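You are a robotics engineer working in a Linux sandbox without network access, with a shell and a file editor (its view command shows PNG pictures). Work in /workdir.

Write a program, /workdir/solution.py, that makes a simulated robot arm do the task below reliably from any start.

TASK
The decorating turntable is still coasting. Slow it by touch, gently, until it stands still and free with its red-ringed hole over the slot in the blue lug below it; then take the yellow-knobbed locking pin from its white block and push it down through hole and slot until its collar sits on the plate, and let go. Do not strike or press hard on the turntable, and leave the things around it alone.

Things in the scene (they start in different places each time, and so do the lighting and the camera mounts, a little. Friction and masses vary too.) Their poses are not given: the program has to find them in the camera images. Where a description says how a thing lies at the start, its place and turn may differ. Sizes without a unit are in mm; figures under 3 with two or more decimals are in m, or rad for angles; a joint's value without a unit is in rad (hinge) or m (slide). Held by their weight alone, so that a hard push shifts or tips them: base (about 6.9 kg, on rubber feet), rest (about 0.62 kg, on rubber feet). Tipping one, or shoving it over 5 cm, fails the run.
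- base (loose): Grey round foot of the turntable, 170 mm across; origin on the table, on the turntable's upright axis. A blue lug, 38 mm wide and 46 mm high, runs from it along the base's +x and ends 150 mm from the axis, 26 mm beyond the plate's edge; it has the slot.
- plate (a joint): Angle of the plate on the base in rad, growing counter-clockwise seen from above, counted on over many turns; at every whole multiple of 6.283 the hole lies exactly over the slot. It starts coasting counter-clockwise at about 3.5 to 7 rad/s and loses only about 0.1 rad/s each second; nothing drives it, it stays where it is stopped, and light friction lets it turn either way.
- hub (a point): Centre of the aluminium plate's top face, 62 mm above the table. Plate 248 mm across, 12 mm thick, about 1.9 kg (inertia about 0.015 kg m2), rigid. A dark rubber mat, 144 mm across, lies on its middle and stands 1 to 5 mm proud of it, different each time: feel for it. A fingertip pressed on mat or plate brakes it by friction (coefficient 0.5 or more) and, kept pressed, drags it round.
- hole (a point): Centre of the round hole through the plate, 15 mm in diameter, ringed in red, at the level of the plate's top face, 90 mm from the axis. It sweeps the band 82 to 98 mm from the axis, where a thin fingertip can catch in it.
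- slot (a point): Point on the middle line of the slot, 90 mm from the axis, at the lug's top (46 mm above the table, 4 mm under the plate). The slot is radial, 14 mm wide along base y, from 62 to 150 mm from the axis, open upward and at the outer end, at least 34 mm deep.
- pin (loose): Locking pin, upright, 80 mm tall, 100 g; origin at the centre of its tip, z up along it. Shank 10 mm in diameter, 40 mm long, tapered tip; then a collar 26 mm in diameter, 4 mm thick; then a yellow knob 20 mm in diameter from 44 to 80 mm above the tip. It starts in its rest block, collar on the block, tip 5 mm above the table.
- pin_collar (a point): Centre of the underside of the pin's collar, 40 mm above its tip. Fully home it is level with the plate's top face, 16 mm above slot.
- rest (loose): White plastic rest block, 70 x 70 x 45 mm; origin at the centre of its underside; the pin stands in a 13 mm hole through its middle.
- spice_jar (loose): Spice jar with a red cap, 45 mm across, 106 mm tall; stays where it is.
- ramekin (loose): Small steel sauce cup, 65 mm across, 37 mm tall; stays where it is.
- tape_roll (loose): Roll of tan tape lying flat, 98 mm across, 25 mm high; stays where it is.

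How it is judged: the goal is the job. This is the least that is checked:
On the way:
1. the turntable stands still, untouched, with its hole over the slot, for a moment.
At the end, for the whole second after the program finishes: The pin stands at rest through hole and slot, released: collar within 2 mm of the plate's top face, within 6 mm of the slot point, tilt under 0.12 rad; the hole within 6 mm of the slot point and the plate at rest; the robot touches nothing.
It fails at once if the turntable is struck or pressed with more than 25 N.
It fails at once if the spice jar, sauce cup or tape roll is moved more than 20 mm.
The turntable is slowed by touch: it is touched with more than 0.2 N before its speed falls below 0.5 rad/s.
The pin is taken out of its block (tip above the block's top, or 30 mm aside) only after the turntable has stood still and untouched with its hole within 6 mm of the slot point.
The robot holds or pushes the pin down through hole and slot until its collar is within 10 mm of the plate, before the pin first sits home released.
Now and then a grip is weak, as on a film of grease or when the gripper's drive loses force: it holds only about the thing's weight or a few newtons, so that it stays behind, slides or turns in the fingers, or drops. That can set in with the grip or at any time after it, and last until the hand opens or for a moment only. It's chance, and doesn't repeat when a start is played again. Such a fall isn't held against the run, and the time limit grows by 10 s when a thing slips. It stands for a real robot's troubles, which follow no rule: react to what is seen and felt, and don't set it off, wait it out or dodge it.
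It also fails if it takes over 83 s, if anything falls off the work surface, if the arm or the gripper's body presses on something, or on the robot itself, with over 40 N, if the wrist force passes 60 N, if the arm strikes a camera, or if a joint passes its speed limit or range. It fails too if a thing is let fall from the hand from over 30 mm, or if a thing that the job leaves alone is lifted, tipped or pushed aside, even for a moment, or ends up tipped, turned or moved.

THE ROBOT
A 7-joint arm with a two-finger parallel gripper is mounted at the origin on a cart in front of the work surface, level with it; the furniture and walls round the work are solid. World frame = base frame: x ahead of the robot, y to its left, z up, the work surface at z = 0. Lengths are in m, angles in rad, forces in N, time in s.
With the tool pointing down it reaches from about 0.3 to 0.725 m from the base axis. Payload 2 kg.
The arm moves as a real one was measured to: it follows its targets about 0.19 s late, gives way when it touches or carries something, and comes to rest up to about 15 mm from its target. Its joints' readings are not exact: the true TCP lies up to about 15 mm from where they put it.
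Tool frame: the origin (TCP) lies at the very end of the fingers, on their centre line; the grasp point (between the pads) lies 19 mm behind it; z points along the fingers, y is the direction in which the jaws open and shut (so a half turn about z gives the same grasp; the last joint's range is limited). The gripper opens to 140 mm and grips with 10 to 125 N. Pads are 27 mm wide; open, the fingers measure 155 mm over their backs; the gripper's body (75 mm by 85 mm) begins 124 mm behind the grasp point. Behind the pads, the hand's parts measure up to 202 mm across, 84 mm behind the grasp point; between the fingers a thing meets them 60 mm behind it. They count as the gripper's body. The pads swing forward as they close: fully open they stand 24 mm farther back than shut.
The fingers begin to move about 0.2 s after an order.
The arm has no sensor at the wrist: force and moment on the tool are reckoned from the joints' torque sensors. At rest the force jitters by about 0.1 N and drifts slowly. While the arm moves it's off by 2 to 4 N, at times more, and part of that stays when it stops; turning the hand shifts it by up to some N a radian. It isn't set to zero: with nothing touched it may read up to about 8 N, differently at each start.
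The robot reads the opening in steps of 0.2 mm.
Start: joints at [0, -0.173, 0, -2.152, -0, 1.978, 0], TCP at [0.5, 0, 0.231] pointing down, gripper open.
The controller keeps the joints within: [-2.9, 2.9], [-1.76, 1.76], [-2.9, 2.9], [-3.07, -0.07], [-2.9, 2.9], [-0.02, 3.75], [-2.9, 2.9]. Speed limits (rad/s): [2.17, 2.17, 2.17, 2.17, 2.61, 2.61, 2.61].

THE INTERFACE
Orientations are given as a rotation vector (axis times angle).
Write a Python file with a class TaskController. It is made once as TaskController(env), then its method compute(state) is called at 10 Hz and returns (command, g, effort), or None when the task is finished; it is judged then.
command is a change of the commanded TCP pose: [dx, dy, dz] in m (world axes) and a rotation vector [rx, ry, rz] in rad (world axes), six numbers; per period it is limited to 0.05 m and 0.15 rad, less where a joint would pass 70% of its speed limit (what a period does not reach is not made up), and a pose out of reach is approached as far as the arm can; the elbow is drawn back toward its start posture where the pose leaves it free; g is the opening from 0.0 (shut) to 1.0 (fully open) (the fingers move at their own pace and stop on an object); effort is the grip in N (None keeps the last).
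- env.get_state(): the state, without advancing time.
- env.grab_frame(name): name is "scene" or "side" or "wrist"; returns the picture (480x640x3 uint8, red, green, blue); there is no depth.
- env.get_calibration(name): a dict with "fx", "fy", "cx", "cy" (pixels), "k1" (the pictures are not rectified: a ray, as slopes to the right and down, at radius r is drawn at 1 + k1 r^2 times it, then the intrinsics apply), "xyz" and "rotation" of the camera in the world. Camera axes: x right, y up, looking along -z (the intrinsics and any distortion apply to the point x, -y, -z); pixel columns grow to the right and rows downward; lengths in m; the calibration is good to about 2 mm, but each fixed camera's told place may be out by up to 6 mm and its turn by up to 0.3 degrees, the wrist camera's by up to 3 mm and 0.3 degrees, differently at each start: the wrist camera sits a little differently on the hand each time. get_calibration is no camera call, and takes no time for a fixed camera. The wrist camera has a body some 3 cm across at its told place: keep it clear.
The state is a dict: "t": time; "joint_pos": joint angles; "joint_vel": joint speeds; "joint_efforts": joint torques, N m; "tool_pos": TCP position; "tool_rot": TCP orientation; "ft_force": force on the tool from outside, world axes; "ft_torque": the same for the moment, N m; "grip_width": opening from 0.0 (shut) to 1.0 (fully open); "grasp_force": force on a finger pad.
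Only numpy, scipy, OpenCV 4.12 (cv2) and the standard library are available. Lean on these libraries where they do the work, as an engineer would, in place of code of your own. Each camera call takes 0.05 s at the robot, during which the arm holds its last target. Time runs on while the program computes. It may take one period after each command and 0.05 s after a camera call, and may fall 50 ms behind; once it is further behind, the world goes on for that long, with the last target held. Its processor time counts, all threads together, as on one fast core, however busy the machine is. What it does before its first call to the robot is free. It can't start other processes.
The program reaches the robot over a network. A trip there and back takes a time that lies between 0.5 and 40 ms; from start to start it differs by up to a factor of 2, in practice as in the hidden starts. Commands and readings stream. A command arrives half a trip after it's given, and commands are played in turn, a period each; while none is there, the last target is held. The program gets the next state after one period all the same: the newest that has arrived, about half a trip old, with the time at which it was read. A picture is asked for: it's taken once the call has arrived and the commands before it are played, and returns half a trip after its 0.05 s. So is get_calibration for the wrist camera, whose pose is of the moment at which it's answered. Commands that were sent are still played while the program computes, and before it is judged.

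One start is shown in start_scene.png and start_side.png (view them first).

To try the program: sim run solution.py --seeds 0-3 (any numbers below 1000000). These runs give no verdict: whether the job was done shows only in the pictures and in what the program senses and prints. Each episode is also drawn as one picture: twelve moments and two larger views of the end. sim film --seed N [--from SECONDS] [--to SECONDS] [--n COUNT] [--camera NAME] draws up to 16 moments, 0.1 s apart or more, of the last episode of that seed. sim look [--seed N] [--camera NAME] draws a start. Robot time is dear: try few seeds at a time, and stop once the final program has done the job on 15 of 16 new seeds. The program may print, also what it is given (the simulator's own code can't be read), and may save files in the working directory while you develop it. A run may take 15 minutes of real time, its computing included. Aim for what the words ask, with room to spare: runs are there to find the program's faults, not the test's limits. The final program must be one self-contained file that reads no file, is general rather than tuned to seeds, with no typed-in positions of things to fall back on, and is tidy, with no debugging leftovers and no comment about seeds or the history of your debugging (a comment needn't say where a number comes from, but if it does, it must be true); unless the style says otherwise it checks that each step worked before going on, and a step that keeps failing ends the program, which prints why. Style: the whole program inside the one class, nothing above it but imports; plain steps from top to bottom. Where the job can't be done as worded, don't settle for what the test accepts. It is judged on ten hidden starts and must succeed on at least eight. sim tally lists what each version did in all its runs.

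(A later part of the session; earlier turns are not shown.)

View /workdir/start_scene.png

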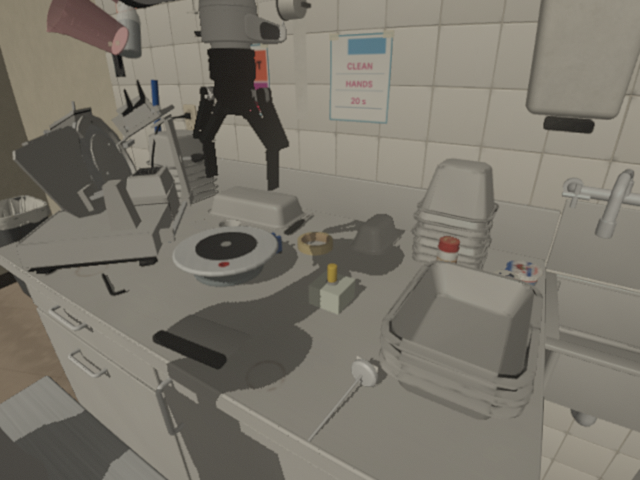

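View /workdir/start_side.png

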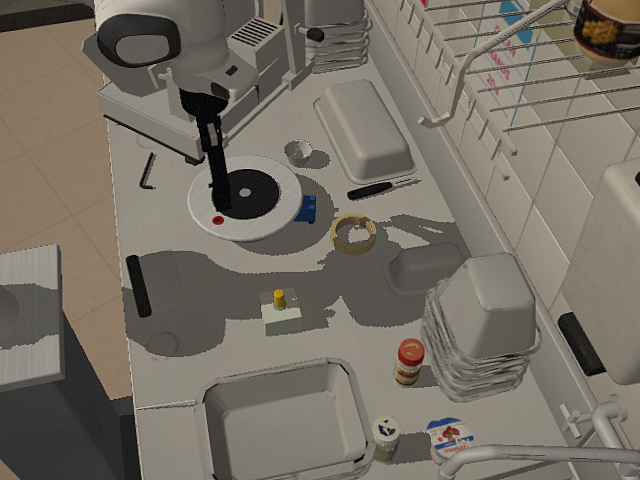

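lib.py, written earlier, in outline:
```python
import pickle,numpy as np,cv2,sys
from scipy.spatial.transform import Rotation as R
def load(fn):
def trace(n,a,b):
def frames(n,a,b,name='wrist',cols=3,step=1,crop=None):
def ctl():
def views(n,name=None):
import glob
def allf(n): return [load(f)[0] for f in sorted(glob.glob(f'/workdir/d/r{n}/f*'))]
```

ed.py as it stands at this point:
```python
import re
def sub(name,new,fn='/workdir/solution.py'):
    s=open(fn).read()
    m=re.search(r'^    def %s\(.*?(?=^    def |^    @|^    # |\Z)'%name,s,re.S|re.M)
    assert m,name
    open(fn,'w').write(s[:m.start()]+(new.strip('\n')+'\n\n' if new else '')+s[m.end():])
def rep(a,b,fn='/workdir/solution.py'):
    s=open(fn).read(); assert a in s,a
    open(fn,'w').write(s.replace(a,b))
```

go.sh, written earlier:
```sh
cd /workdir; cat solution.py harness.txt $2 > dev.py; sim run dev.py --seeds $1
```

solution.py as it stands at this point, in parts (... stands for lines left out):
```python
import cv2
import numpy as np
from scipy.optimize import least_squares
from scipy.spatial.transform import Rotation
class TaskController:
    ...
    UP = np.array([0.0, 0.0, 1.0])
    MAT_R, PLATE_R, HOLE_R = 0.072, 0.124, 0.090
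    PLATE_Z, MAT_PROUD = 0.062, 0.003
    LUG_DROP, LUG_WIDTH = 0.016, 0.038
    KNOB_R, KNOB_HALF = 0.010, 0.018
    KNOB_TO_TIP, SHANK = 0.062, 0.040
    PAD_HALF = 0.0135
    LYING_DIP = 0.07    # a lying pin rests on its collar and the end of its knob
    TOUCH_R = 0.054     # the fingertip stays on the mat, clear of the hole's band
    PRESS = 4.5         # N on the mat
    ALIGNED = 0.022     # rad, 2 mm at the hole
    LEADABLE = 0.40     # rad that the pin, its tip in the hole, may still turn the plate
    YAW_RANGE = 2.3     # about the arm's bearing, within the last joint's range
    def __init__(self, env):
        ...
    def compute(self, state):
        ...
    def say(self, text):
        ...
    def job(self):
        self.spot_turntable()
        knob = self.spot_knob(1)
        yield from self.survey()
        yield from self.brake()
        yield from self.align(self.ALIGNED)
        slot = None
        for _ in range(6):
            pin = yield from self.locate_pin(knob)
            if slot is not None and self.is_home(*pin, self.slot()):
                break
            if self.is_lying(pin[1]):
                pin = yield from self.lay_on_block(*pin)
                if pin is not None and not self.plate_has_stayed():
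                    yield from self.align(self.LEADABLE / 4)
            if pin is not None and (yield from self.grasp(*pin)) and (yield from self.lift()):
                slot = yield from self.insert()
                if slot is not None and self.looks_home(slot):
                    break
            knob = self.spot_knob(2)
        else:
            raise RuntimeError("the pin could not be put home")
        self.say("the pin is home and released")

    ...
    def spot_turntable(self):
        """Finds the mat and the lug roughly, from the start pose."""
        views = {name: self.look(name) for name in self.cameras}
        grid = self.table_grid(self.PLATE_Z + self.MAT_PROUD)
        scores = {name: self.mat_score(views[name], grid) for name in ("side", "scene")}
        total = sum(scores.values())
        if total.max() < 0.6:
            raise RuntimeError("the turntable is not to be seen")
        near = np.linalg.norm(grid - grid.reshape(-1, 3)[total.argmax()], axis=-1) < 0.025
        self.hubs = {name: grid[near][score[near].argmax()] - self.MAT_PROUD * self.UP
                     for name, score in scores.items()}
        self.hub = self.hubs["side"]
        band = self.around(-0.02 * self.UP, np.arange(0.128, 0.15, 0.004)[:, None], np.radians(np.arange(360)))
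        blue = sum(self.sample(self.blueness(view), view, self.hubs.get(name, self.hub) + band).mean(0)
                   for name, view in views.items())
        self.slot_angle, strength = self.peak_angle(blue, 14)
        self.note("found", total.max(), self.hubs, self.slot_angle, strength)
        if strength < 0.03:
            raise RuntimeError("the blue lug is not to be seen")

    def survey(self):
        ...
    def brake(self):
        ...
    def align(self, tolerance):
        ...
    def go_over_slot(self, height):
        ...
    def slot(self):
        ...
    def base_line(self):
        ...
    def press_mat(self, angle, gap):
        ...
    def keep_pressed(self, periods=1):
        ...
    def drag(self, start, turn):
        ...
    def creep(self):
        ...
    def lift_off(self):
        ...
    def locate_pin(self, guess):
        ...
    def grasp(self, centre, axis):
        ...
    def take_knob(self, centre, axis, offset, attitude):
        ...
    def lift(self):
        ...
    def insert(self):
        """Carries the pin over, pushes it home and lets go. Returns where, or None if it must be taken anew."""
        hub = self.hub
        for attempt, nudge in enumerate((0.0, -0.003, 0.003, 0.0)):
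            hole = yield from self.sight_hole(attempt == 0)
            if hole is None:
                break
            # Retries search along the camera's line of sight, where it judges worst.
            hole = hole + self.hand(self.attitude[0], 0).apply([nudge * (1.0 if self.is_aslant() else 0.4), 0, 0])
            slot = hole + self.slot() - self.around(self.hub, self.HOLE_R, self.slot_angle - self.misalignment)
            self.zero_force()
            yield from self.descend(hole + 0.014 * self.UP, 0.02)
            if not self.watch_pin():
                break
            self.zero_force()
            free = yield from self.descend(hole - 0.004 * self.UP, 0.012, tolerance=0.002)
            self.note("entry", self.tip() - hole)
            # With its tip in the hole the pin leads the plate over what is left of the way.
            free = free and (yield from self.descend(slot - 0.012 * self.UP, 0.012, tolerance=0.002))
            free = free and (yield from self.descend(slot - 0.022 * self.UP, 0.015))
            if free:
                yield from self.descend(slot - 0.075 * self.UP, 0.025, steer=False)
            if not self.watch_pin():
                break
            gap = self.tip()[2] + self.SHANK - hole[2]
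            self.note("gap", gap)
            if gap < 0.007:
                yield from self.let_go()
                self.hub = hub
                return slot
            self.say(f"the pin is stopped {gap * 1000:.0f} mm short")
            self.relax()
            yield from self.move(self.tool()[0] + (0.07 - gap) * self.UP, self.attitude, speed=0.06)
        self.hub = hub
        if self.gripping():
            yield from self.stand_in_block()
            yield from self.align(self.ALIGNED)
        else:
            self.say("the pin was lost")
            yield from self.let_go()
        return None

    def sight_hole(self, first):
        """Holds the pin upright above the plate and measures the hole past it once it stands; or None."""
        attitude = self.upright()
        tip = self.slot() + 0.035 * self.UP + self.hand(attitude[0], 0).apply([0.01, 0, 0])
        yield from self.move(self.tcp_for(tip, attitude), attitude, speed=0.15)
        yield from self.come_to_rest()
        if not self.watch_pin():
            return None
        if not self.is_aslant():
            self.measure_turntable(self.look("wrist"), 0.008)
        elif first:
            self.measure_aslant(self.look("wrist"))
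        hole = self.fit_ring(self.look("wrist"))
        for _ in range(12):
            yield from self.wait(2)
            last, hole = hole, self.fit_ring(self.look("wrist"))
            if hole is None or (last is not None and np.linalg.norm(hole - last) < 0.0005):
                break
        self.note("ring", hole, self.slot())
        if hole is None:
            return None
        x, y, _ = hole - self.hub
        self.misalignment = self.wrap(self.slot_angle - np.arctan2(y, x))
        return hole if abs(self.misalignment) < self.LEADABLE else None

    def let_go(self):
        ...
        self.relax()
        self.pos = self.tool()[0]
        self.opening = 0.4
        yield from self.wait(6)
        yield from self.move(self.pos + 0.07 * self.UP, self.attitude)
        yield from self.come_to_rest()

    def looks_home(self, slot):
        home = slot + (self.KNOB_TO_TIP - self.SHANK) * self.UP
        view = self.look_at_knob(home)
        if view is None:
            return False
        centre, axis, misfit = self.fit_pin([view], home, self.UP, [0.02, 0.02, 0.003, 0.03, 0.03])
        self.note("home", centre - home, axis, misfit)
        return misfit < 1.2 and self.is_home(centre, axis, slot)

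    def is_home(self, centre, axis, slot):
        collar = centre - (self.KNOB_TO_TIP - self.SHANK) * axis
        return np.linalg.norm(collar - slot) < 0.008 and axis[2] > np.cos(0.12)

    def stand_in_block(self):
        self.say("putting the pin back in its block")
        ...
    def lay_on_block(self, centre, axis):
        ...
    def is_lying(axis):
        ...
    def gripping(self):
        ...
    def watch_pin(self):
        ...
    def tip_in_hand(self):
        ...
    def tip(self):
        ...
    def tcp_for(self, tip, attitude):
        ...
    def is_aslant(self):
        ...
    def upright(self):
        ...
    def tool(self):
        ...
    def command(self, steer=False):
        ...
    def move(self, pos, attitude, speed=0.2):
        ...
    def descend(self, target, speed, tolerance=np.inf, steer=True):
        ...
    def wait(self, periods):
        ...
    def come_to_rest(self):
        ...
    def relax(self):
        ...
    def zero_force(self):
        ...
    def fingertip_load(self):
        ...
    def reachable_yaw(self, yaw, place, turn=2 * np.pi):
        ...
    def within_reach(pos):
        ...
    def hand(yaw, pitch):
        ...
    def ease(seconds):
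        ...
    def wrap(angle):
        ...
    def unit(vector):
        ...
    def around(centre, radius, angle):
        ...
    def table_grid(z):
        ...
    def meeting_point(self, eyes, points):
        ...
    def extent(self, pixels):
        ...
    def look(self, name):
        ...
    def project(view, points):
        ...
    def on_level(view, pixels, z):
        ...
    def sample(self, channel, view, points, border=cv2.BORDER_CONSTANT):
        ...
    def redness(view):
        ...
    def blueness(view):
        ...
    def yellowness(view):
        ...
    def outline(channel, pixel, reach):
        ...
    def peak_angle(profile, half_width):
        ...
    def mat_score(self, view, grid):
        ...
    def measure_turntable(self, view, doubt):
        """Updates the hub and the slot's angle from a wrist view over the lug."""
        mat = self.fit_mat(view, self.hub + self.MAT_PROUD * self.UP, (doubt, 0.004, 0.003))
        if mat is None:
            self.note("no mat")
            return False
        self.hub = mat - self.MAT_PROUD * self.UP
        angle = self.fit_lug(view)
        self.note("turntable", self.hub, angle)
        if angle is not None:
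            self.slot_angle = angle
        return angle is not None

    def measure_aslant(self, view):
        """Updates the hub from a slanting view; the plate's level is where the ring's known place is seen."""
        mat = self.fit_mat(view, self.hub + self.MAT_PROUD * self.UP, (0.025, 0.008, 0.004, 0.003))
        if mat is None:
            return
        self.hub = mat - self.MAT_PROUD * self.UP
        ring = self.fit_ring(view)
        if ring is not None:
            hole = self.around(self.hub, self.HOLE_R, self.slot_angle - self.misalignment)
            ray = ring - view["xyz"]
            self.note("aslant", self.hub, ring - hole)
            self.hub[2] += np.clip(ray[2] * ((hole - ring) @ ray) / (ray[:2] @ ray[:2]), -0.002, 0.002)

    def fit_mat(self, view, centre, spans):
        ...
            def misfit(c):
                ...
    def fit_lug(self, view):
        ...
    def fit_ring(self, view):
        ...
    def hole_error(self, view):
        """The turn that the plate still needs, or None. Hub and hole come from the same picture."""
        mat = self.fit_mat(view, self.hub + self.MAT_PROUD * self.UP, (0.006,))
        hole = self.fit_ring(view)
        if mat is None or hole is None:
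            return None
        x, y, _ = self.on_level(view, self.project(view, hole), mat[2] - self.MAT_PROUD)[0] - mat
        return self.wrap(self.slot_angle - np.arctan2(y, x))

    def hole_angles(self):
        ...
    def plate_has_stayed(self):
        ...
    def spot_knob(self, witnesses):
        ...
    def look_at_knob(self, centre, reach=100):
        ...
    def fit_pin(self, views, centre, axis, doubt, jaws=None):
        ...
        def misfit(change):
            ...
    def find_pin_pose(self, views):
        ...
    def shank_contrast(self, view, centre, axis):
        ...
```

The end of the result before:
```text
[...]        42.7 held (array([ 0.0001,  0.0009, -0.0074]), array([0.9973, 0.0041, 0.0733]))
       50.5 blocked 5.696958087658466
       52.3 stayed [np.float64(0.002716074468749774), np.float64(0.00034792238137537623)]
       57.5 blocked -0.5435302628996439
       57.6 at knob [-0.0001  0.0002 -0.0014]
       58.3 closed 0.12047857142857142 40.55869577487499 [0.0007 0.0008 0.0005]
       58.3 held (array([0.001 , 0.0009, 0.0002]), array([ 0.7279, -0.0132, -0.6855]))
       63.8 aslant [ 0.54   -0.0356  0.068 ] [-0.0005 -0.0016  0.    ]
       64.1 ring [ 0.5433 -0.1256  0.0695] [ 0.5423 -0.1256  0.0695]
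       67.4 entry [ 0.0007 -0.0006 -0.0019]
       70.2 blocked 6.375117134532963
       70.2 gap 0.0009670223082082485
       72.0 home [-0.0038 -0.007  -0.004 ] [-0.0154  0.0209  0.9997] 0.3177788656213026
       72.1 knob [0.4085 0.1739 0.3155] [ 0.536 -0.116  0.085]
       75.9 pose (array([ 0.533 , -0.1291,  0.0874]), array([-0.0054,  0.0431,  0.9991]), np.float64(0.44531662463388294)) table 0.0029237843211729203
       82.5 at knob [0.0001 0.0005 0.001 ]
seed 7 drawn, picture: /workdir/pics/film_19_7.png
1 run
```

```bash
cd /workdir; python3 -c "
from lib import *
pick([(2983,(55.9,57.3,62.4,78.2)),(2501,(63.9,70.2,72.0,75.9))],(200,40,440,340),4); trace(2983,57,62.6)"
```

View /workdir/m1.png

```text
57.02 [573.2  41.3 135. ] err [-1.2  1.   8.5] trim [-1.9 -1.6  0. ] F [-4.7  1.9  0.8] 0.7 [ 0.1  0.6 -0.6] 0.122 41
57.12 [573.2  41.3 133. ] err [-1.8  1.5  9.2] trim [-1.3 -1.9  0. ] F [-6.   3.2  2. ] 2.0 [ 0.2  0.7 -0.5] 0.122 41
57.22 [573.2  41.3 131. ] err [-2.2  1.8  9.8] trim [-0.7 -2.3  0. ] F [-6.   3.5  0.1] -0.0 [ 0.4  0.8 -0.4] 0.122 41
57.32 [573.2  41.3 129. ] err [-2.   1.7 10. ] trim [-0.1 -2.6  0. ] F [-5.6  2.9  0.1] 0.0 [ 0.4  0.7 -0.4] 0.122 41
57.42 [573.2  41.3 127. ] err [-1.5  1.4  9.9] trim [ 0.4 -2.8  0. ] F [-5.1  2.9  0.8] 0.7 [ 0.4  0.7 -0.4] 0.122 41
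57.52 [573.2  41.3 125. ] err [-1.1  1.   9.7] trim [ 0.8 -3.1  0. ] F [-6.7  1.5  1.1] 1.0 [ 0.4  0.6 -0.4] 0.122 41
57.62 [573.2  41.3 123. ] err [-0.8  0.8  9.6] trim [ 1.  -3.3  0. ] F [-7.   2.6  1.8] 1.7 [ 0.4  0.6 -0.4] 0.122 41
57.72 [573.2  41.3 121. ] err [-0.6  0.5  9.6] trim [ 1.3 -3.4  0. ] F [-4.9  4.8  2.1] 2.0 [ 0.4  0.6 -0.4] 0.122 41
57.82 [573.2  41.3 119. ] err [-0.3  0.3  9.7] trim [ 1.5 -3.5  0. ] F [-6.2  1.5  1.6] 1.5 [ 0.4  0.5 -0.4] 0.122 41
57.92 [573.2  41.3 117.8] err [-0.1  0.1  8.9] trim [ 1.6 -3.6  0. ] F [-5.6  3.9  1.6] 0.0 [ 0.4  0.5 -0.4] 0.122 41
58.07 [573.2  41.3 116.6] err [ 0.1 -0.   7.3] trim [ 1.7 -3.7  0. ] F [-6.4  2.1  1.8] 0.2 [ 0.4  0.5 -0.4] 0.122 41
58.17 [573.2  41.3 115.4] err [ 0.2 -0.1  7.2] trim [ 1.8 -3.7  0. ] F [-5.4  4.6  2.6] 0.9 [ 0.4  0.5 -0.4] 0.122 41
58.27 [573.2  41.3 114.2] err [ 0.3 -0.1  7.3] trim [ 1.8 -3.8  0. ] F [-6.6  5.5  2.3] 0.6 [ 0.4  0.5 -0.3] 0.122 41
58.37 [573.2  41.3 113. ] err [ 0.4 -0.2  7.5] trim [ 1.8 -3.8  0. ] F [-5.9  3.7  1.8] 0.2 [ 0.4  0.5 -0.3] 0.122 41
58.47 [573.2  41.3 111.8] err [ 0.5 -0.3  7.7] trim [ 1.8 -3.8  0. ] F [-5.4  4.1  2.2] 0.5 [ 0.4  0.5 -0.3] 0.122 41
58.57 [573.2  41.3 110.6] err [ 0.6 -0.4  7.8] trim [ 1.8 -3.8  0. ] F [-5.9  2.8  1.8] 0.2 [ 0.4  0.5 -0.3] 0.122 41
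58.67 [573.2  41.3 109.4] err [ 0.7 -0.5  7.8] trim [ 1.8 -3.8  0. ] F [-6.8  2.8  0.9] -0.8 [ 0.4  0.5 -0.3] 0.122 41
58.77 [573.2  41.3 108.2] err [ 0.8 -0.6  7.8] trim [ 1.7 -3.8  0. ] F [-8.   3.1  2.5] 0.9 [ 0.4  0.5 -0.3] 0.122 41
58.87 [573.2  41.3 107. ] err [ 1.  -0.8  7.8] trim [ 1.6 -3.7  0. ] F [-7.5  3.4  0.8] -0.8 [ 0.4  0.5 -0.4] 0.122 41
58.97 [573.2  41.3 105.8] err [ 1.1 -0.9  8. ] trim [ 1.5 -3.6  0. ] F [-6.3  2.7  0.9] -0.7 [ 0.4  0.5 -0.4] 0.122 41
59.07 [573.2  41.3 104.6] err [ 1.3 -1.   8.1] trim [ 1.3 -3.6  0. ] F [-4.1  2.2  2.3] 0.6 [ 0.4  0.5 -0.4] 0.122 41
59.17 [573.2  41.3 103.4] err [ 1.7 -1.   8.2] trim [ 1.  -3.5  0. ] F [-4.8  2.8  0.6] -1.1 [ 0.4  0.4 -0.4] 0.122 41
59.27 [573.2  41.3 102.2] err [ 2.  -1.   8.5] trim [ 0.7 -3.4  0. ] F [-3.9  3.2  0.4] -1.2 [ 0.4  0.4 -0.4] 0.122 41
59.37 [573.2  41.3 101. ] err [ 2.  -1.1  8.5] trim [ 0.3 -3.3  0. ] F [-5.4  2.8  1.9] 0.3 [ 0.4  0.4 -0.4] 0.122 41
59.47 [573.2  41.3  99.8] err [ 1.9 -1.2  8.3] trim [-0.  -3.1  0. ] F [-5.6  2.3  1.2] -0.4 [ 0.3  0.4 -0.4] 0.122 41
59.57 [572.3  40.2  99.5] err [ 2.6 -0.3  7.2] trim [-0.3 -3.   0. ] F [-5.9  3.1  1.9] 0.3 [ 0.3  0.5 -0.5] 0.122 41
59.67 [571.4  39.1  99.1] err [3.3 0.6 6.3] trim [-0.5 -2.8  0. ] F [-5.7  4.1  0.9] -0.7 [ 0.3  0.5 -0.5] 0.122 41
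59.77 [570.8  38.4  98.7] err [3.7 1.1 5.7] trim [-0.6 -2.5  0. ] F [-4.8  2.1  2.1] 0.5 [ 0.3  0.5 -0.5] 0.122 41
59.87 [570.8  38.4  98.4] err [3.2 0.5 5.5] trim [-0.9 -2.3  0. ] F [-3.1  2.2  2.4] 0.8 [ 0.3  0.5 -0.5] 0.122 41
59.97 [570.8  38.4  98. ] err [ 2.5 -0.3  5.4] trim [-1.2 -2.2  0. ] F [-2.1  3.3  1.5] -0.1 [ 0.3  0.5 -0.5] 0.122 41
60.07 [570.8  38.4  96.8] err [ 1.8 -1.   6.1] trim [-1.5 -2.1  0. ] F [-3.8  1.5  1.6] -0.1 [ 0.3  0.5 -0.5] 0.122 41
60.17 [570.8  38.4  95.6] err [ 1.4 -1.5  6.9] trim [-1.7 -2.   0. ] F [-3.4  3.1  3.2] 1.6 [ 0.3  0.5 -0.5] 0.122 41
60.27 [570.8  38.4  94.4] err [ 1.2 -1.6  7.5] trim [-1.9 -1.7  0. ] F [-4.7  3.4  2.2] 0.6 [ 0.3  0.5 -0.6] 0.122 41
60.37 [570.8  38.4  93.2] err [ 1.2 -1.5  8. ] trim [-2.  -1.5  0. ] F [-4.4  1.9  1. ] -0.6 [ 0.2  0.5 -0.6] 0.122 41
60.47 [570.8  38.4  92. ] err [ 1.3 -1.4  8.2] trim [-2.2 -1.4  0. ] F [-4.1  3.2  0.4] -1.2 [ 0.2  0.5 -0.6] 0.122 41
60.57 [570.8  38.4  90.5] err [ 1.4 -1.2  8.7] trim [-2.4 -1.2  0. ] F [-4.6  2.5  1.2] -0.5 [ 0.1  0.4 -0.6] 0.122 41
60.67 [570.8  38.4  89. ] err [ 1.5 -1.1  9. ] trim [-2.6 -1.1  0. ] F [-5.5  3.2  1.9] 0.2 [ 0.1  0.4 -0.6] 0.122 41
60.77 [570.8  38.4  87.5] err [ 1.5 -1.1  9.2] trim [-2.9 -0.9  0. ] F [-5.5  1.8  2.6] 1.0 [ 0.1  0.4 -0.7] 0.122 41
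60.87 [570.8  38.4  86. ] err [ 1.4 -1.1  9.2] trim [-3.1 -0.8  0. ] F [-3.4  3.9  2.8] 1.1 [ 0.1  0.4 -0.7] 0.122 41
60.97 [570.8  38.4  84.5] err [ 1.3 -1.2  9.2] trim [-3.3 -0.6  0. ] F [-4.8  2.4  1.9] 0.3 [ 0.1  0.4 -0.7] 0.122 41
61.07 [570.8  38.4  83. ] err [ 1.3 -1.2  9.2] trim [-3.5 -0.4  0. ] F [-5.3  1.1  0.9] -0.7 [ 0.1  0.4 -0.7] 0.122 41
61.17 [570.8  38.4  81.5] err [ 1.3 -1.2  9.2] trim [-3.7 -0.2  0. ] F [-3.8  2.4  1.1] -0.6 [ 0.1  0.4 -0.7] 0.122 41
61.27 [570.8  38.4  79. ] err [ 1.3 -1.2 10.2] trim [-3.7 -0.2  0. ] F [-3.6  2.5  3. ] 1.3 [ 0.   0.4 -0.8] 0.122 41
61.37 [570.8  38.4  76.5] err [ 1.3 -1.1 11.2] trim [-3.7 -0.2  0. ] F [-6.8  1.1  2.7] 1.0 [ 0.   0.4 -0.8] 0.122 41
61.47 [570.8  38.4  74. ] err [ 1.4 -1.1 12. ] trim [-3.7 -0.2  0. ] F [-6.5  2.5  2.1] 0.5 [ 0.   0.4 -0.8] 0.122 41
61.57 [570.8  38.4  71.5] err [ 1.4 -1.1 12.3] trim [-3.7 -0.2  0. ] F [-5.5  2.3  2.5] 0.8 [-0.   0.4 -0.8] 0.122 41
61.67 [570.8  38.4  69. ] err [ 1.4 -1.1 12.3] trim [-3.7 -0.2  0. ] F [-4.5  2.5  1.9] 0.2 [-0.   0.4 -0.8] 0.122 41
61.77 [570.8  38.4  66.5] err [ 1.4 -1.2 12.1] trim [-3.7 -0.2  0. ] F [-6.2  2.1  3.2] 1.6 [-0.   0.4 -0.8] 0.122 41
61.87 [570.8  38.4  64. ] err [ 1.5 -1.1 13.4] trim [-3.7 -0.2  0. ] F [-5.2  0.6  3.5] 1.8 [ 0.   0.4 -0.8] 0.122 41
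61.97 [570.8  38.4  61.5] err [ 1.5 -1.2 15.8] trim [-3.7 -0.2  0. ] F [-5.   0.7  5.5] 3.9 [ 0.1  0.4 -0.8] 0.122 41
62.07 [570.8  38.4  59. ] err [ 1.5 -1.2 18.2] trim [-3.7 -0.2  0. ] F [-4.4  1.1  6.2] 4.6 [ 0.2  0.3 -0.8] 0.122 41
62.17 [570.8  38.4  56.5] err [ 1.6 -1.1 20.6] trim [-3.7 -0.2  0. ] F [-3.4 -0.   6.8] 5.1 [ 0.2  0.3 -0.8] 0.122 41
62.27 [570.8  38.4  54. ] err [ 1.6 -1.  23. ] trim [-3.7 -0.2  0. ] F [-2.8  0.6  7.6] 5.9 [ 0.3  0.3 -0.8] 0.122 41
62.37 [572.5  37.4  54.9] err [ 0.   0.  22.1] trim [0. 0. 0.] F [-4.   0.8  9.2] 7.6 [ 0.3  0.3 -0.8] 0.122 41
62.52 [572.5  37.4  57.3] err [ 0.1  0.1 19.6] trim [0. 0. 0.] F [-3.7  1.2 10. ] 8.3 [ 0.4  0.2 -0.8] 0.122 41
```

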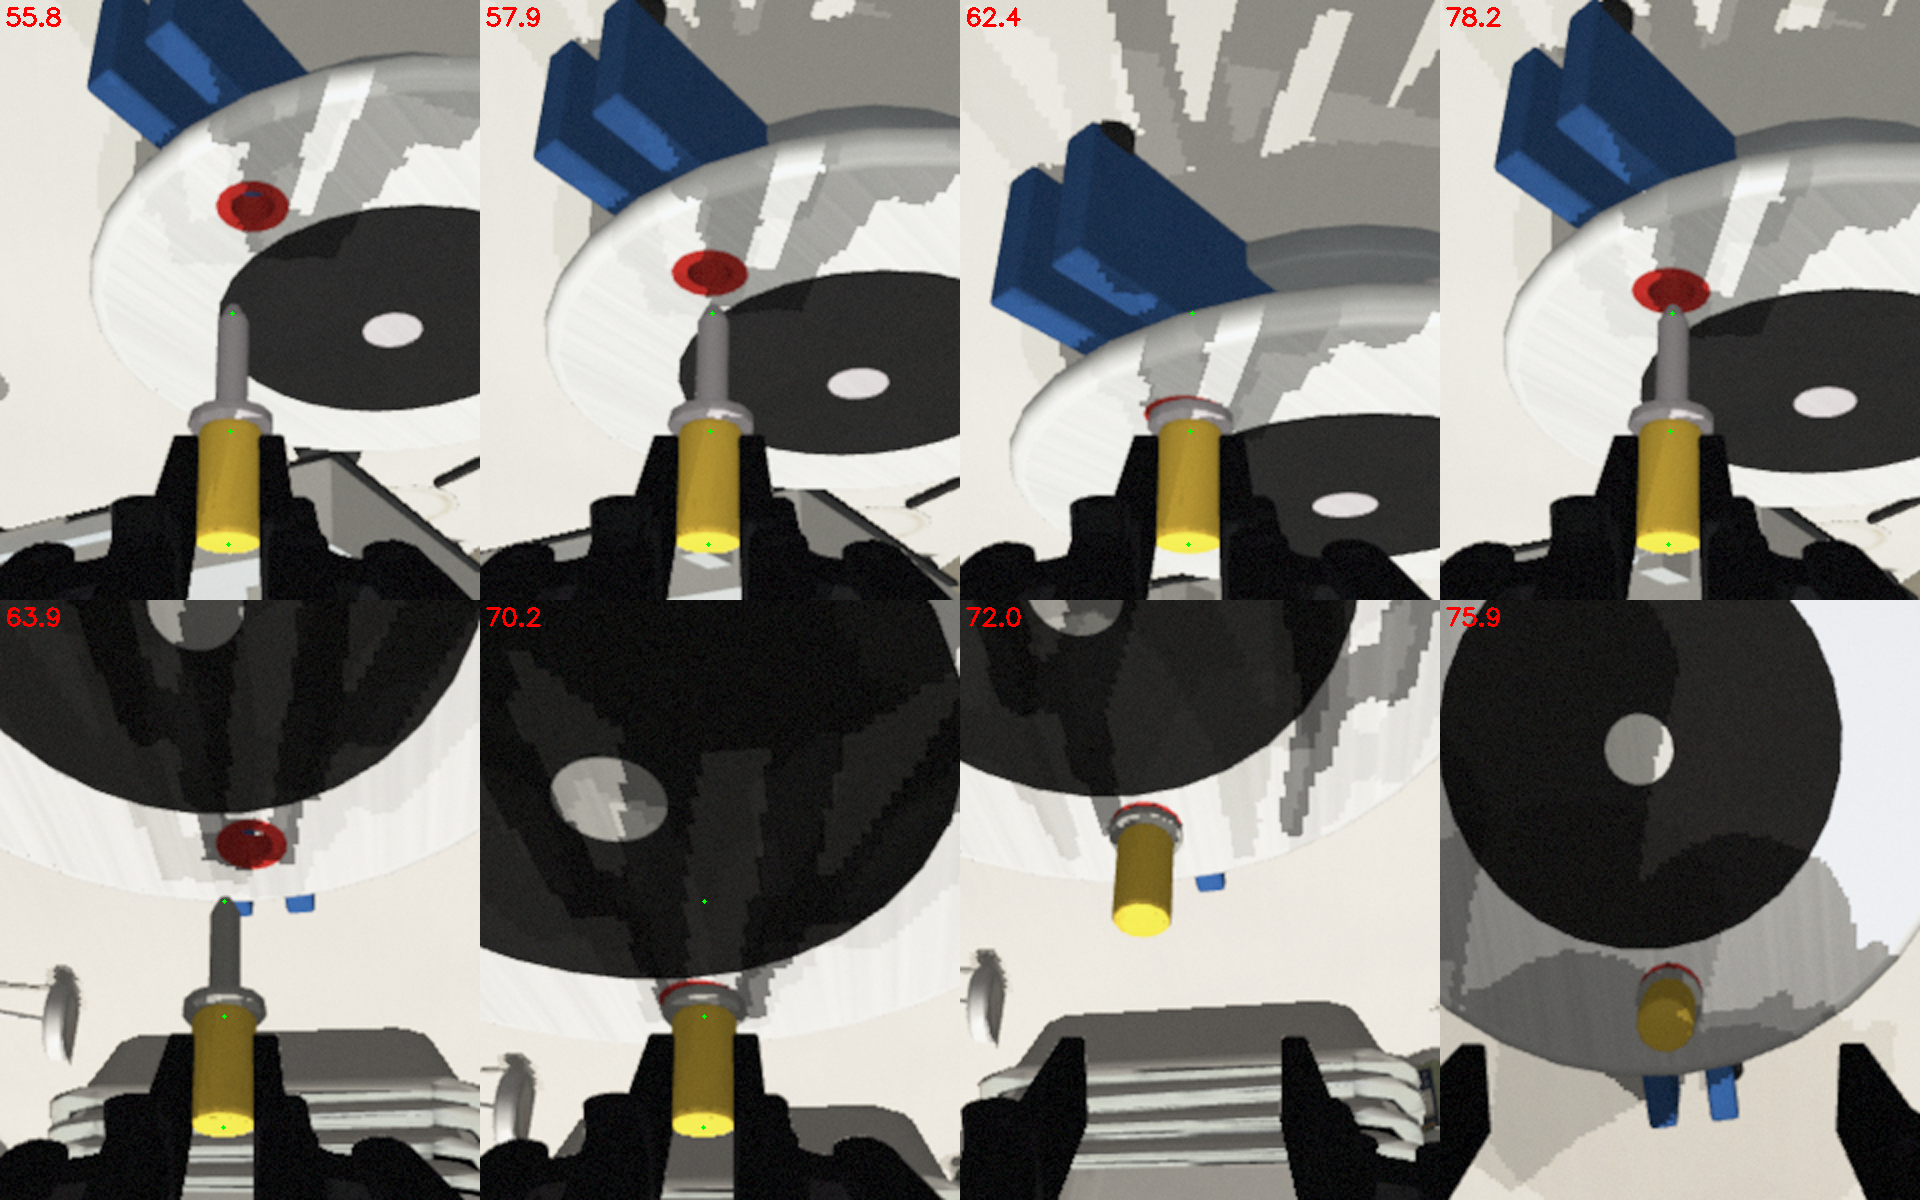

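```bash
cd /workdir; python3 - <<'E'
from lib import *
from scipy.optimize import least_squares
np.set_printoptions(precision=4)
c=ctl()
for n,ts in ((2983,(16.3,55.8,57.9,62.4,75)),(2501,(19,63.9,70.2)),(499,(51.4,62.8,64.6,70.9)),(328,(72.6,87,91.4))):
  V=views(n,'wrist')
  for t in ts:
    v=min(V,key=lambda f:abs(f['state']['t']-t))
    m=c.fit_mat(v,v['hub']+[0,0,.003],(.025,.008,.004,.003))
    if m is None: print(n,t,None); continue
    ang=np.radians(np.arange(0,360,2)); rad=.072+np.arange(-.007,.007,.0001)
    P=c.sample(v['image'].mean(2),v,c.around(m,rad,ang[:,None])); d=P[:,:8].mean(1); l=P[:,-8:].mean(1); ok=(d>3)&(l>2*d+10)
    r=rad[0]+((l[:,None]-P)/(l-d+1e-6)[:,None]).clip(0,1).sum(1)*.0001
    rays=c.around(m,r[ok],ang[ok])-v['xyz']; dr=((rays*c.around(0,1.,ang[ok])).sum(1)<0)
    def f(x,t):
        nrm=R.from_rotvec([x[3],x[4],0]).apply([0,0,1]); ce=x[:3]-v['xyz']
        p=rays*((ce@nrm-t*dr)/(rays@nrm))[:,None]-ce; p-=np.outer(p@nrm,nrm); return np.linalg.norm(p,axis=1)-.072
    F=least_squares(lambda x:f(x,.003),np.r_[m,0,0],loss='cauchy',f_scale=.0003,x_scale=[.01]*3+[.1]*2)
    G=least_squares(lambda x:f(x,x[5]),np.r_[m,0,0,.003],loss='cauchy',f_scale=.0003,x_scale=[.01]*3+[.1]*2+[.01])
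    print(n,t,ok.sum(),m,'%.2f'%(np.median(abs(f(np.r_[m,0,0],.003)))*1e3),F.x,'%.2f'%(np.median(abs(F.fun))*1e3),G.x,'%.2f'%(np.median(abs(G.fun))*1e3))
E
```

```text
2983 16.3 126 [0.5117 0.0947 0.0664] 0.14 [ 0.5118  0.0948  0.0669 -0.0142 -0.0099] 0.15 [ 0.5119  0.0946  0.0667 -0.0043  0.0015 -0.0032] 0.13
2983 55.8 176 [0.5003 0.097  0.0572] 0.76 [ 0.5042  0.0926  0.0617 -0.0316  0.0074] 0.18 [ 0.5049  0.0909  0.0618 -0.0191  0.0124  0.0005] 0.12
2983 57.9 124 [0.4939 0.108  0.0518] 0.34 [ 0.5025  0.096   0.06   -0.0258  0.0043] 0.18 [ 0.5038  0.0934  0.0607 -0.0175  0.0102  0.0008] 0.13
2983 62.4 99 [0.4839 0.1251 0.0483] 0.26 [ 0.486   0.1217  0.0499 -0.0011 -0.0016] 0.21 [0.4844 0.1236 0.0481 0.0093 0.0072 0.0015] 0.22
2983 75 146 [0.4977 0.1024 0.0542] 0.51 [ 0.5038  0.0942  0.0607 -0.028   0.0053] 0.14 [ 0.5045  0.0925  0.0609 -0.0178  0.0108  0.0008] 0.15
2501 19 128 [ 0.5358 -0.0309  0.0679] 0.20 [ 0.5357 -0.0309  0.0687 -0.0204 -0.0062] 0.13 [ 0.5358 -0.031   0.0686 -0.0153 -0.0054  0.0006] 0.13
2501 63.9 103 [ 0.54   -0.0357  0.0709] 0.29 [ 0.5394 -0.0308  0.0722 -0.0559 -0.0242] 0.12 [ 0.5394 -0.0308  0.0722 -0.0559 -0.0242  0.003 ] 0.12
2501 70.2 138 [ 0.5396 -0.0329  0.0721] 0.42 [ 0.5388 -0.0309  0.072  -0.0236 -0.0145] 0.16 [ 0.539  -0.0306  0.072  -0.0256 -0.0122  0.0006] 0.15
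499 51.4 141 [0.626  0.1174 0.0664] 0.20 [ 0.6258  0.1176  0.0668 -0.0187 -0.0074] 0.16 [ 0.6256  0.1173  0.0666 -0.0093 -0.0143 -0.0042] 0.16
499 62.8 180 [0.6186 0.1194 0.0592] 0.61 [ 0.6178  0.1174  0.0621 -0.0225  0.0095] 0.16 [ 0.6175  0.1165  0.0622 -0.0137  0.0063  0.0011] 0.16
499 64.6 161 [0.6172 0.1235 0.0574] 0.90 [ 0.6166  0.1187  0.0606 -0.0224  0.0125] 0.14 [ 0.6162  0.1172  0.0608 -0.0131  0.0091  0.0011] 0.13
499 70.9 83 [0.6351 0.151  0.0472] 0.27 [0.6377 0.155  0.0459 0.0104 0.0099] 0.19 [ 0.6369  0.1529  0.0454  0.0205 -0.0035  0.0008] 0.19
328 72.6 144 [ 0.5339 -0.1438  0.066 ] 0.20 [ 0.534  -0.1436  0.0653 -0.0232 -0.0032] 0.13 [ 0.5339 -0.1435  0.0652 -0.024  -0.007  -0.0024] 0.12
328 87 160 [ 0.5375 -0.1381  0.0757] 0.44 [ 0.5385 -0.1411  0.073  -0.0103 -0.0183] 0.16 [ 0.5381 -0.1393  0.0733 -0.0218 -0.0211  0.0005] 0.12
328 91.4 148 [ 0.5369 -0.1362  0.0761] 0.43 [ 0.5383 -0.1406  0.073  -0.0097 -0.0181] 0.17 [ 0.5379 -0.1382  0.0733 -0.0216 -0.021   0.0005] 0.14
```

```bash
cd /workdir; python3 - <<'E'
from ed import *
sub('measure_aslant','''
    def measure_aslant(self, view):
        """Updates the hub from a slanting view, in which the readings' small tilt matters."""
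        mat = self.fit_mat(view, self.hub + self.MAT_PROUD * self.UP, (0.025, 0.008, 0.004, 0.003), slope_doubt=0.03)
        self.note("aslant", mat, self.hub)
        if mat is not None:
            rise = mat[3:] @ (self.slot() - self.hub)[:2]
            self.hub = mat[:3] + (rise - self.MAT_PROUD) * self.UP
''')
sub('fit_mat','''
    def fit_mat(self, view, centre, spans, slope_doubt=1e-4):
        """Centre (x, y, z) and two slopes of the mat's top, from its dark-to-light edge and its size; or None."""
        grey, eye, step = view["image"].mean(2), view["xyz"], 0.00025
        angles, mat = np.radians(np.arange(0, 360, 2)), np.r_[centre, 0.0, 0.0]
        for span in spans:
            radii = self.MAT_R + np.arange(-span - 0.003, span + 0.003, step)
            spokes = self.around(0, radii, angles[:, None])
            spokes[..., 2] = spokes[..., :2] @ mat[3:]
            profiles = self.sample(grey, view, mat[:3] + spokes)
            contrast = np.log(profiles[:, 24:] + 10) - np.log(profiles[:, :-24] + 10)
            steepness = np.diff(cv2.blur(profiles, (5, 1)), axis=1)[:, 11:-12]
            first = (steepness * (contrast > 0.6)).argmax(1)
            parts = np.take_along_axis(profiles, first[:, None] + np.arange(25), 1)
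            dark, light = parts[:, :4].mean(1), parts[:, -4:].mean(1)
            good = (dark > 2) & (light > 1.8 * dark + 10)
            if good.sum() < 45:
                return None
            darkness = ((light[good, None] - parts[good]) / (light - dark)[good, None]).clip(0, 1).sum(1)
            edge = radii[first[good]] + (darkness - 0.5) * step
            rays = mat[:3] + spokes[good, 0] * (edge / radii[0])[:, None] - eye
            # Where the mat's side faces the camera, the edge seen is the foot of that side.
            drop = self.MAT_PROUD * ((rays * spokes[good, 0]).sum(1) < 0)

            def misfit(guess):
                normal = np.r_[-guess[3:], 1.0]
                points = eye + rays * (((guess[:3] - eye) @ normal - drop) / (rays @ normal))[:, None]
                return np.r_[np.hypot(*(points - guess[:3])[:, :2].T) - self.MAT_R, 0.0003 * guess[3:] / slope_doubt]

            fit = least_squares(misfit, mat, loss="cauchy", f_scale=span / 10, x_scale=[0.01] * 3 + [slope_doubt] * 2)
            mat = fit.x
        return mat if (abs(fit.fun) < 0.0007).sum() >= 45 else None
''')
rep("self.hub = mat - self.MAT_PROUD * self.UP\n        angle","self.hub = mat[:3] - self.MAT_PROUD * self.UP\n        angle")
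rep("mat[2] - self.MAT_PROUD)[0] - mat\n","mat[2] - self.MAT_PROUD)[0] - mat[:3]\n")
rep('''            if gap < 0.007:
                yield from self.let_go()
                self.hub = hub
                return slot''','''            if gap < 0.009:
                self.hub, collar = hub, self.tip() + self.SHANK * self.UP
                yield from self.let_go()
                return collar''')
rep("Returns where, or None","Returns the collar's place, or None")
rep('''        collar = centre - (self.KNOB_TO_TIP - self.SHANK) * axis
        return np.linalg.norm(collar - slot) < 0.008 and axis[2] > np.cos(0.12)''','''        offset = centre - (self.KNOB_TO_TIP - self.SHANK) * axis - seat
        return np.linalg.norm(offset[:2]) < 0.014 and abs(offset[2]) < 0.008 and axis[2] > np.cos(0.12)''')
rep("def is_home(self, centre, axis, slot)","def is_home(self, centre, axis, seat)")
rep('''    def looks_home(self, slot):
        home = slot +''','''    def looks_home(self, seat):
        """Whether the released pin still stands upright where it was pushed."""
        home = seat +''')
rep("self.is_home(centre, axis, slot)","self.is_home(centre, axis, seat)")
rep("        slot = None\n","        seat = None\n")
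rep("if slot is not None and self.is_home","if seat is not None and self.is_home")
rep('''                slot = yield from self.insert()
                if slot is not None and self.looks_home(slot):''','''                seat = yield from self.insert()
                if seat is not None and self.looks_home(seat):''')
E
python3 - <<'E'
from lib import *
import time
np.set_printoptions(precision=4)
c=ctl(); c.note=print
for n,h,ts in ((2983,[0.5117,0.0947,0.0634],(55.8,57.9,75)),(2501,[.5358,-.0309,.0649],(63.9,)),(499,[.626,.1174,.0634],(64.6,)),(328,[.5339,-.1438,.063],(87,))):
  V=views(n,'wrist')
  for t in ts:
    v=min(V,key=lambda f:abs(f['state']['t']-t)); c.hub=np.array(h); c.slot_angle=v['slot_angle']; t0=time.time(); c.measure_aslant(v); print('  ',c.hub,c.fit_ring(v)-c.slot(),time.time()-t0)
for v in views(2501,'wrist'):
  if 11<v['state']['t']<20:
    c.hub=v['hub']; c.slot_angle=v['slot_angle']; c.note=lambda *a:0; t0=time.time(); print('%.1f %.4f %.3f'%(v['state']['t'],c.hole_error(v),time.time()-t0),end=' | ')
E
(cat inj.txt; echo DROP=14) > i.txt; bash go.sh 8-9 i.txt
```

```text
aslant [ 0.5044  0.0924  0.0619 -0.0072 -0.0337] [0.5117 0.0947 0.0634]
   [0.5044 0.0924 0.0604] [ 0.0008 -0.0003  0.    ] 0.02682352066040039
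aslant [ 0.5047  0.0929  0.0621 -0.0058 -0.0342] [0.5117 0.0947 0.0634]
   [0.5047 0.0929 0.0607] [ 0.0008 -0.0004  0.    ] 0.021261215209960938
aslant [ 0.5048  0.0928  0.0618 -0.006  -0.0327] [0.5117 0.0947 0.0634]
   [0.5048 0.0928 0.0603] [0.0012 0.0002 0.    ] 0.019486665725708008
aslant [ 0.5395 -0.033   0.0717  0.0185 -0.0293] [ 0.5358 -0.0309  0.0649]
   [ 0.5395 -0.033   0.0714] [ 0.0017 -0.0005  0.    ] 0.01946282386779785
aslant [ 0.6166  0.1187  0.0606 -0.0124 -0.0243] [0.626  0.1174 0.0634]
   [0.6166 0.1187 0.0599] [-0.0004 -0.0005  0.    ] 0.01895618438720703
aslant [ 0.5385 -0.1412  0.0729  0.0183 -0.0104] [ 0.5339 -0.1438  0.063 ]
   [ 0.5385 -0.1412  0.0681] [-0.0028 -0.0032  0.    ] 0.02039051055908203
11.3 -0.1294 0.010 | 11.9 -0.1275 0.008 | 14.0 -0.1251 0.009 | 14.2 -0.1274 0.009 | 14.3 -0.1268 0.009 | 14.5 -0.1233 0.009 | 14.6 -0.1106 0.009 | 14.8 -0.0965 0.009 | 14.9 -0.0855 0.009 | 15.1 -0.0767 0.009 | 15.2 -0.0688 0.009 | 15.4 -0.0616 0.009 | 15.5 -0.0546 0.009 | 15.7 -0.0479 0.009 | 15.8 -0.0425 0.009 | 16.0 -0.0371 0.009 | 16.1 -0.0320 0.009 | 16.3 -0.0264 0.009 | 16.4 -0.0210 0.009 | 16.6 -0.0150 0.010 | 16.7 -0.0100 0.009 | 16.9 -0.0047 0.009 | 19.0 -0.0144 0.009 | 19.6 -0.0145 0.008 | 19.8 -0.0144 0.008 | seed 8: ran (72.93 s)
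  peaks (forces smoothed over 0.04 s; joint_speed as a share of its limit): {'wrist_N': 10.01, 'joint_speed': 0.54}
  printed:
    /workdir/d/r9493
       0.1 found 1.8763322 {'side': array([0.6  , 0.108, 0.062]), 'scene': array([0.604, 0.12 , 0.062])} 1.5565989834030254 0.18878971
       0.3 knob [0.2411 0.1943 0.1733] [ 0.644 -0.184  0.085]
       2.8 turntable [0.6043 0.1038 0.0649] 1.601694742980423
       5.6 blocked -0.2583599117505484
       5.6 touch 0.06828071859641745 0.06788373755404183
       11.8 turntable [0.6038 0.1053 0.0647] 1.6034997951716308
       12.4 align -0.5561279077925976 -0.5559327882744434
       14.6 blocked 0.619335136412051
       14.6 touch 0.06817061366028246 0.06828071859641745
       20.1 turntable [0.6039 0.105  0.0648] 1.6016947429804247
       20.6 align -0.01154068116284268 -0.011614529207919055
     20.8 s  the plate stands free, hole 1.0 mm from the slot
       25.1 pose (array([ 0.6448, -0.1925,  0.0698]), array([-0.0039,  0.0467,  0.9989]), np.float64(0.19384715182837906)) table 0.0028182173716150144
       28.4 at knob [-0.     -0.      0.0011]
       29.1 closed 0.12644285714285713 40.30627076514065 [ 0.0006 -0.0001 -0.    ]
       29.1 held (array([-0.0017,  0.001 , -0.011 ]), array([-0.011 , -0.    , -0.9999]))
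    INJECTED DROP 32.4
     33.5 s  the pin was lost
       35.3 knob [0.3816 0.2744 0.3358] [0.62  0.06  0.085]
       37.8 pose (array([0.626 , 0.0533, 0.0767]), array([ 0.1762, -0.9843,  0.0101]), np.float64(0.5669923647117384)) [0.626  0.0533 0.0768] [-0.1753  0.9845  0.    ] 0.5671631987992526 [np.float32(0.5847105), np.float32(0.14771903)]
     37.8 s  the pin has fallen over; laying it on its block
       45.1 blocked 2.1263448202873327
       45.2 at knob [ 0.0003  0.0005 -0.0038]
       45.9 closed 0.12405714285714284 41.08292743563652 [ 0.0028 -0.001  -0.0015]
       45.9 held (array([-0.0018,  0.0006, -0.0086]), array([0.9972, 0.0543, 0.0509]))
       50.6 blocked 5.53604136433649
       52.4 stayed [np.float64(0.014960175844002777)]
       56.8 blocked 1.0199183046626077
       56.9 at knob [-0.0003 -0.0008 -0.0013]
       57.6 closed 0.1228642857142857 40.44847732546259 [ 0.0004 -0.0014  0.0004]
       57.6 held (array([ 0.005 ,  0.0006, -0.0042]), array([ 0.7328,  0.0136, -0.6804]))
       63.1 aslant [ 0.599   0.1085  0.0657 -0.01   -0.0177] [0.6039 0.105  0.0648]
       63.4 ring [0.5958 0.1988 0.0612] [0.5962 0.1985 0.0612]
       66.8 entry [ 0.0002  0.0005 -0.0017]
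       69.8 blocked 7.272700372632607
       69.8 gap -0.0006821130792985033
       71.6 home [-0.0031  0.0033 -0.0041] [ 0.0163 -0.0113  0.9998] 0.2395141245623951
     71.6 s  the pin is home and released
seed 9: stopped at 93.01 s: out of time (93.01 s)
  peaks (forces smoothed over 0.04 s; joint_speed as a share of its limit): {'wrist_N': 8.71, 'joint_speed': 0.44}
  printed:
    /workdir/d/r2256
       0.1 found 2.3865652 {'side': array([ 0.536, -0.076,  0.062]), 'scene': array([ 0.54 , -0.076,  0.062])} 1.542963736426593 0.10016274
       0.3 knob [0.2832 0.3035 0.0929] [0.532 0.14  0.085]
       2.7 turntable [ 0.5437 -0.0922  0.0666] 1.5429637364265938
       5.5 blocked 0.25054893764756025
       5.5 touch 0.06872425153695305 0.06955891210123046
       11.6 turntable [ 0.5436 -0.0911  0.0648] 1.5429637364265947
       12.2 align 0.4324067672246672 0.43241877136064755
       14.4 blocked -1.8834314264418937
       14.4 touch 0.06871740870365274 0.06872425153695305
       19.5 turntable [ 0.5437 -0.0909  0.0648] 1.5447687886178025
       20.1 align -0.0069963604631841925 -0.006730524468438137
     20.2 s  the plate stands free, hole 0.6 mm from the slot
       23.3 pose (array([0.5481, 0.1308, 0.0667]), array([-0.0077,  0.1268,  0.9919]), np.float64(1.7769751844446566)) [0.5485 0.1234 0.013 ] [ 0.3137  0.9495 -0.    ] 9.874139406178445 [np.float32(0.024834402), np.float32(0.019991728)]
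       26.7 at knob [ 0.0001 -0.0002  0.0008]
       27.4 closed 0.12763571428571427 40.54126144386828 [ 0.0003 -0.0003 -0.0005]
       27.4 held (array([-0.0028, -0.0009, -0.0113]), array([-0.1321, -0.0001, -0.9912]))
       28.9 moved in hand (array([-0.0025, -0.0013, -0.0145]), array([-0.2882, -0.    , -0.9576])) 0.9040813374926678
       29.2 moved in hand (array([-0.0023, -0.0013, -0.0135]), array([-0.2792,  0.0003, -0.9602])) 0.8506586363722318
    INJECTED DROP 30.7333
     31.3 s  the pin was lost
       33.1 knob [0.2644 0.3065 0.0495] [0.54  0.016 0.085]
       35.5 pose (array([ 0.5449, -0.0054,  0.0838]), array([-0.0089,  0.1406,  0.99  ]), np.float64(1.280608261248482)) [ 0.5437 -0.0162  0.0237] [0.1181 0.993  0.    ] 9.165852700443892 [np.float32(0.07603779), np.float32(0.12150173)]
       38.8 at knob [ 0.     -0.      0.0008]
       39.5 closed 0.12763571428571427 40.93032667413354 [ 0.0008 -0.0002 -0.0004]
       39.5 held (array([-0.0031, -0.001 , -0.0112]), array([-0.155 , -0.    , -0.9879]))
       40.9 moved in hand (array([-0.0031, -0.0013, -0.0133]), array([-0.2622,  0.0004, -0.965 ])) 1.182444469091562
       41.2 moved in hand (array([-0.0031, -0.0013, -0.0133]), array([-0.2619,  0.0008, -0.9651])) 0.8299664793722494
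       42.6 moved in hand (array([-0.0006, -0.0011, -0.0023]), array([-0.132 ,  0.0019, -0.9913])) 1.2554810829712335
       42.6 no mat
       42.9 ring [ 0.5569 -0.003   0.0648] [ 0.546  -0.001   0.0648]
       46.0 entry [ 0.0009  0.     -0.0019]
       48.1 blocked 5.753543388639471
       48.1 moved in hand (array([-0.0007, -0.0009, -0.0019]), array([-0.1187,  0.0027, -0.9929])) 0.9518974067851598
       48.1 gap 0.023078622167070947
     48.1 s  the pin is stopped 23 mm short
       50.4 moved in hand (array([-0.0016, -0.0011, -0.0087]), array([-0.2345,  0.0032, -0.9721])) 0.7111131861274512
       50.4 turntable [ 0.5429 -0.0924  0.0665] 1.5393536790933782
       50.7 ring [ 0.5616 -0.0036  0.0665] [ 0.5457 -0.0024  0.0665]
       52.1 moved in hand (array([-0.0015, -0.0011, -0.0075]), array([-0.216 ,  0.0039, -0.9764])) 0.7879449693079502
       53.8 entry [ 0.0012 -0.0002 -0.0018]
       55.5 blocked 5.92189137562846
       55.5 gap 0.029351644466673918
     55.5 s  the pin is stopped 29 mm short
       57.6 turntable [ 0.5422 -0.0924  0.0652] 1.541158731284586
       57.9 ring [ 0.557  -0.0031  0.0652] [ 0.5448 -0.0024  0.0652]
       59.0 moved in hand (array([-0.001 , -0.001 , -0.0046]), array([-0.1734,  0.0044, -0.9848])) 0.897838572348882
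       60.9 entry [ 0.001  -0.     -0.0012]
       62.8 blocked 5.927009851133363
       62.8 moved in hand (array([-0.0015, -0.0011, -0.0078]), array([-0.218 ,  0.0048, -0.9759])) 0.8199520605083549
       62.8 gap 0.029233900289759113
     62.8 s  the pin is stopped 29 mm short
       64.7 moved in hand (array([-0.0007, -0.001 , -0.0036]), array([-0.1642,  0.0055, -0.9864])) 0.893740745422848
       64.7 no mat
       65.0 ring None [ 0.5448 -0.0024  0.0652]
     65.0 s  putting the pin back in its block
       71.4 blocked 7.367964475120374
       74.9 turntable [ 0.5434 -0.0916  0.0655] 1.5429637834757939
       75.4 align 0.17051263526060634 0.17041482410262
       77.7 blocked 1.3661003886286989
       77.7 touch 0.06875125825395145 0.06871740870365274
       82.0 turntable [ 0.5436 -0.091   0.0647] 1.5447688356670017
       82.6 align 0.000631341855394929 0.0009637919433460596
     82.7 s  the plate stands free, hole 0.1 mm from the slot
       82.9 knob [0.3698 0.099  0.2646] [0.652 0.064 0.04 ]
       85.7 pose (array([0.6734, 0.0618, 0.0114]), array([-0.1663, -0.6827,  0.7115]), np.float64(1.3343233450383534)) [0.6735 0.0609 0.0056] [ 0.1806  0.9836 -0.    ] 1.4909715235174483 [np.float32(0.020168485), np.float32(0.43681082)]
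     85.7 s  the pin has fallen over; laying it on its block
       89.0 blocked 1.431149760619093
       89.1 at knob [ 0.0002 -0.0001 -0.0038]
       89.8 closed 0.1228642857142857 40.88268533349037 [ 0.002  -0.0002 -0.0017]
       89.8 held (array([-0.0054, -0.0005, -0.0088]), array([0.9974, 0.0286, 0.066 ]))
seed 8 drawn, picture: /workdir/pics/film_21_8.png
seed 9 drawn, picture: /workdir/pics/film_21_9.png
2 run
```

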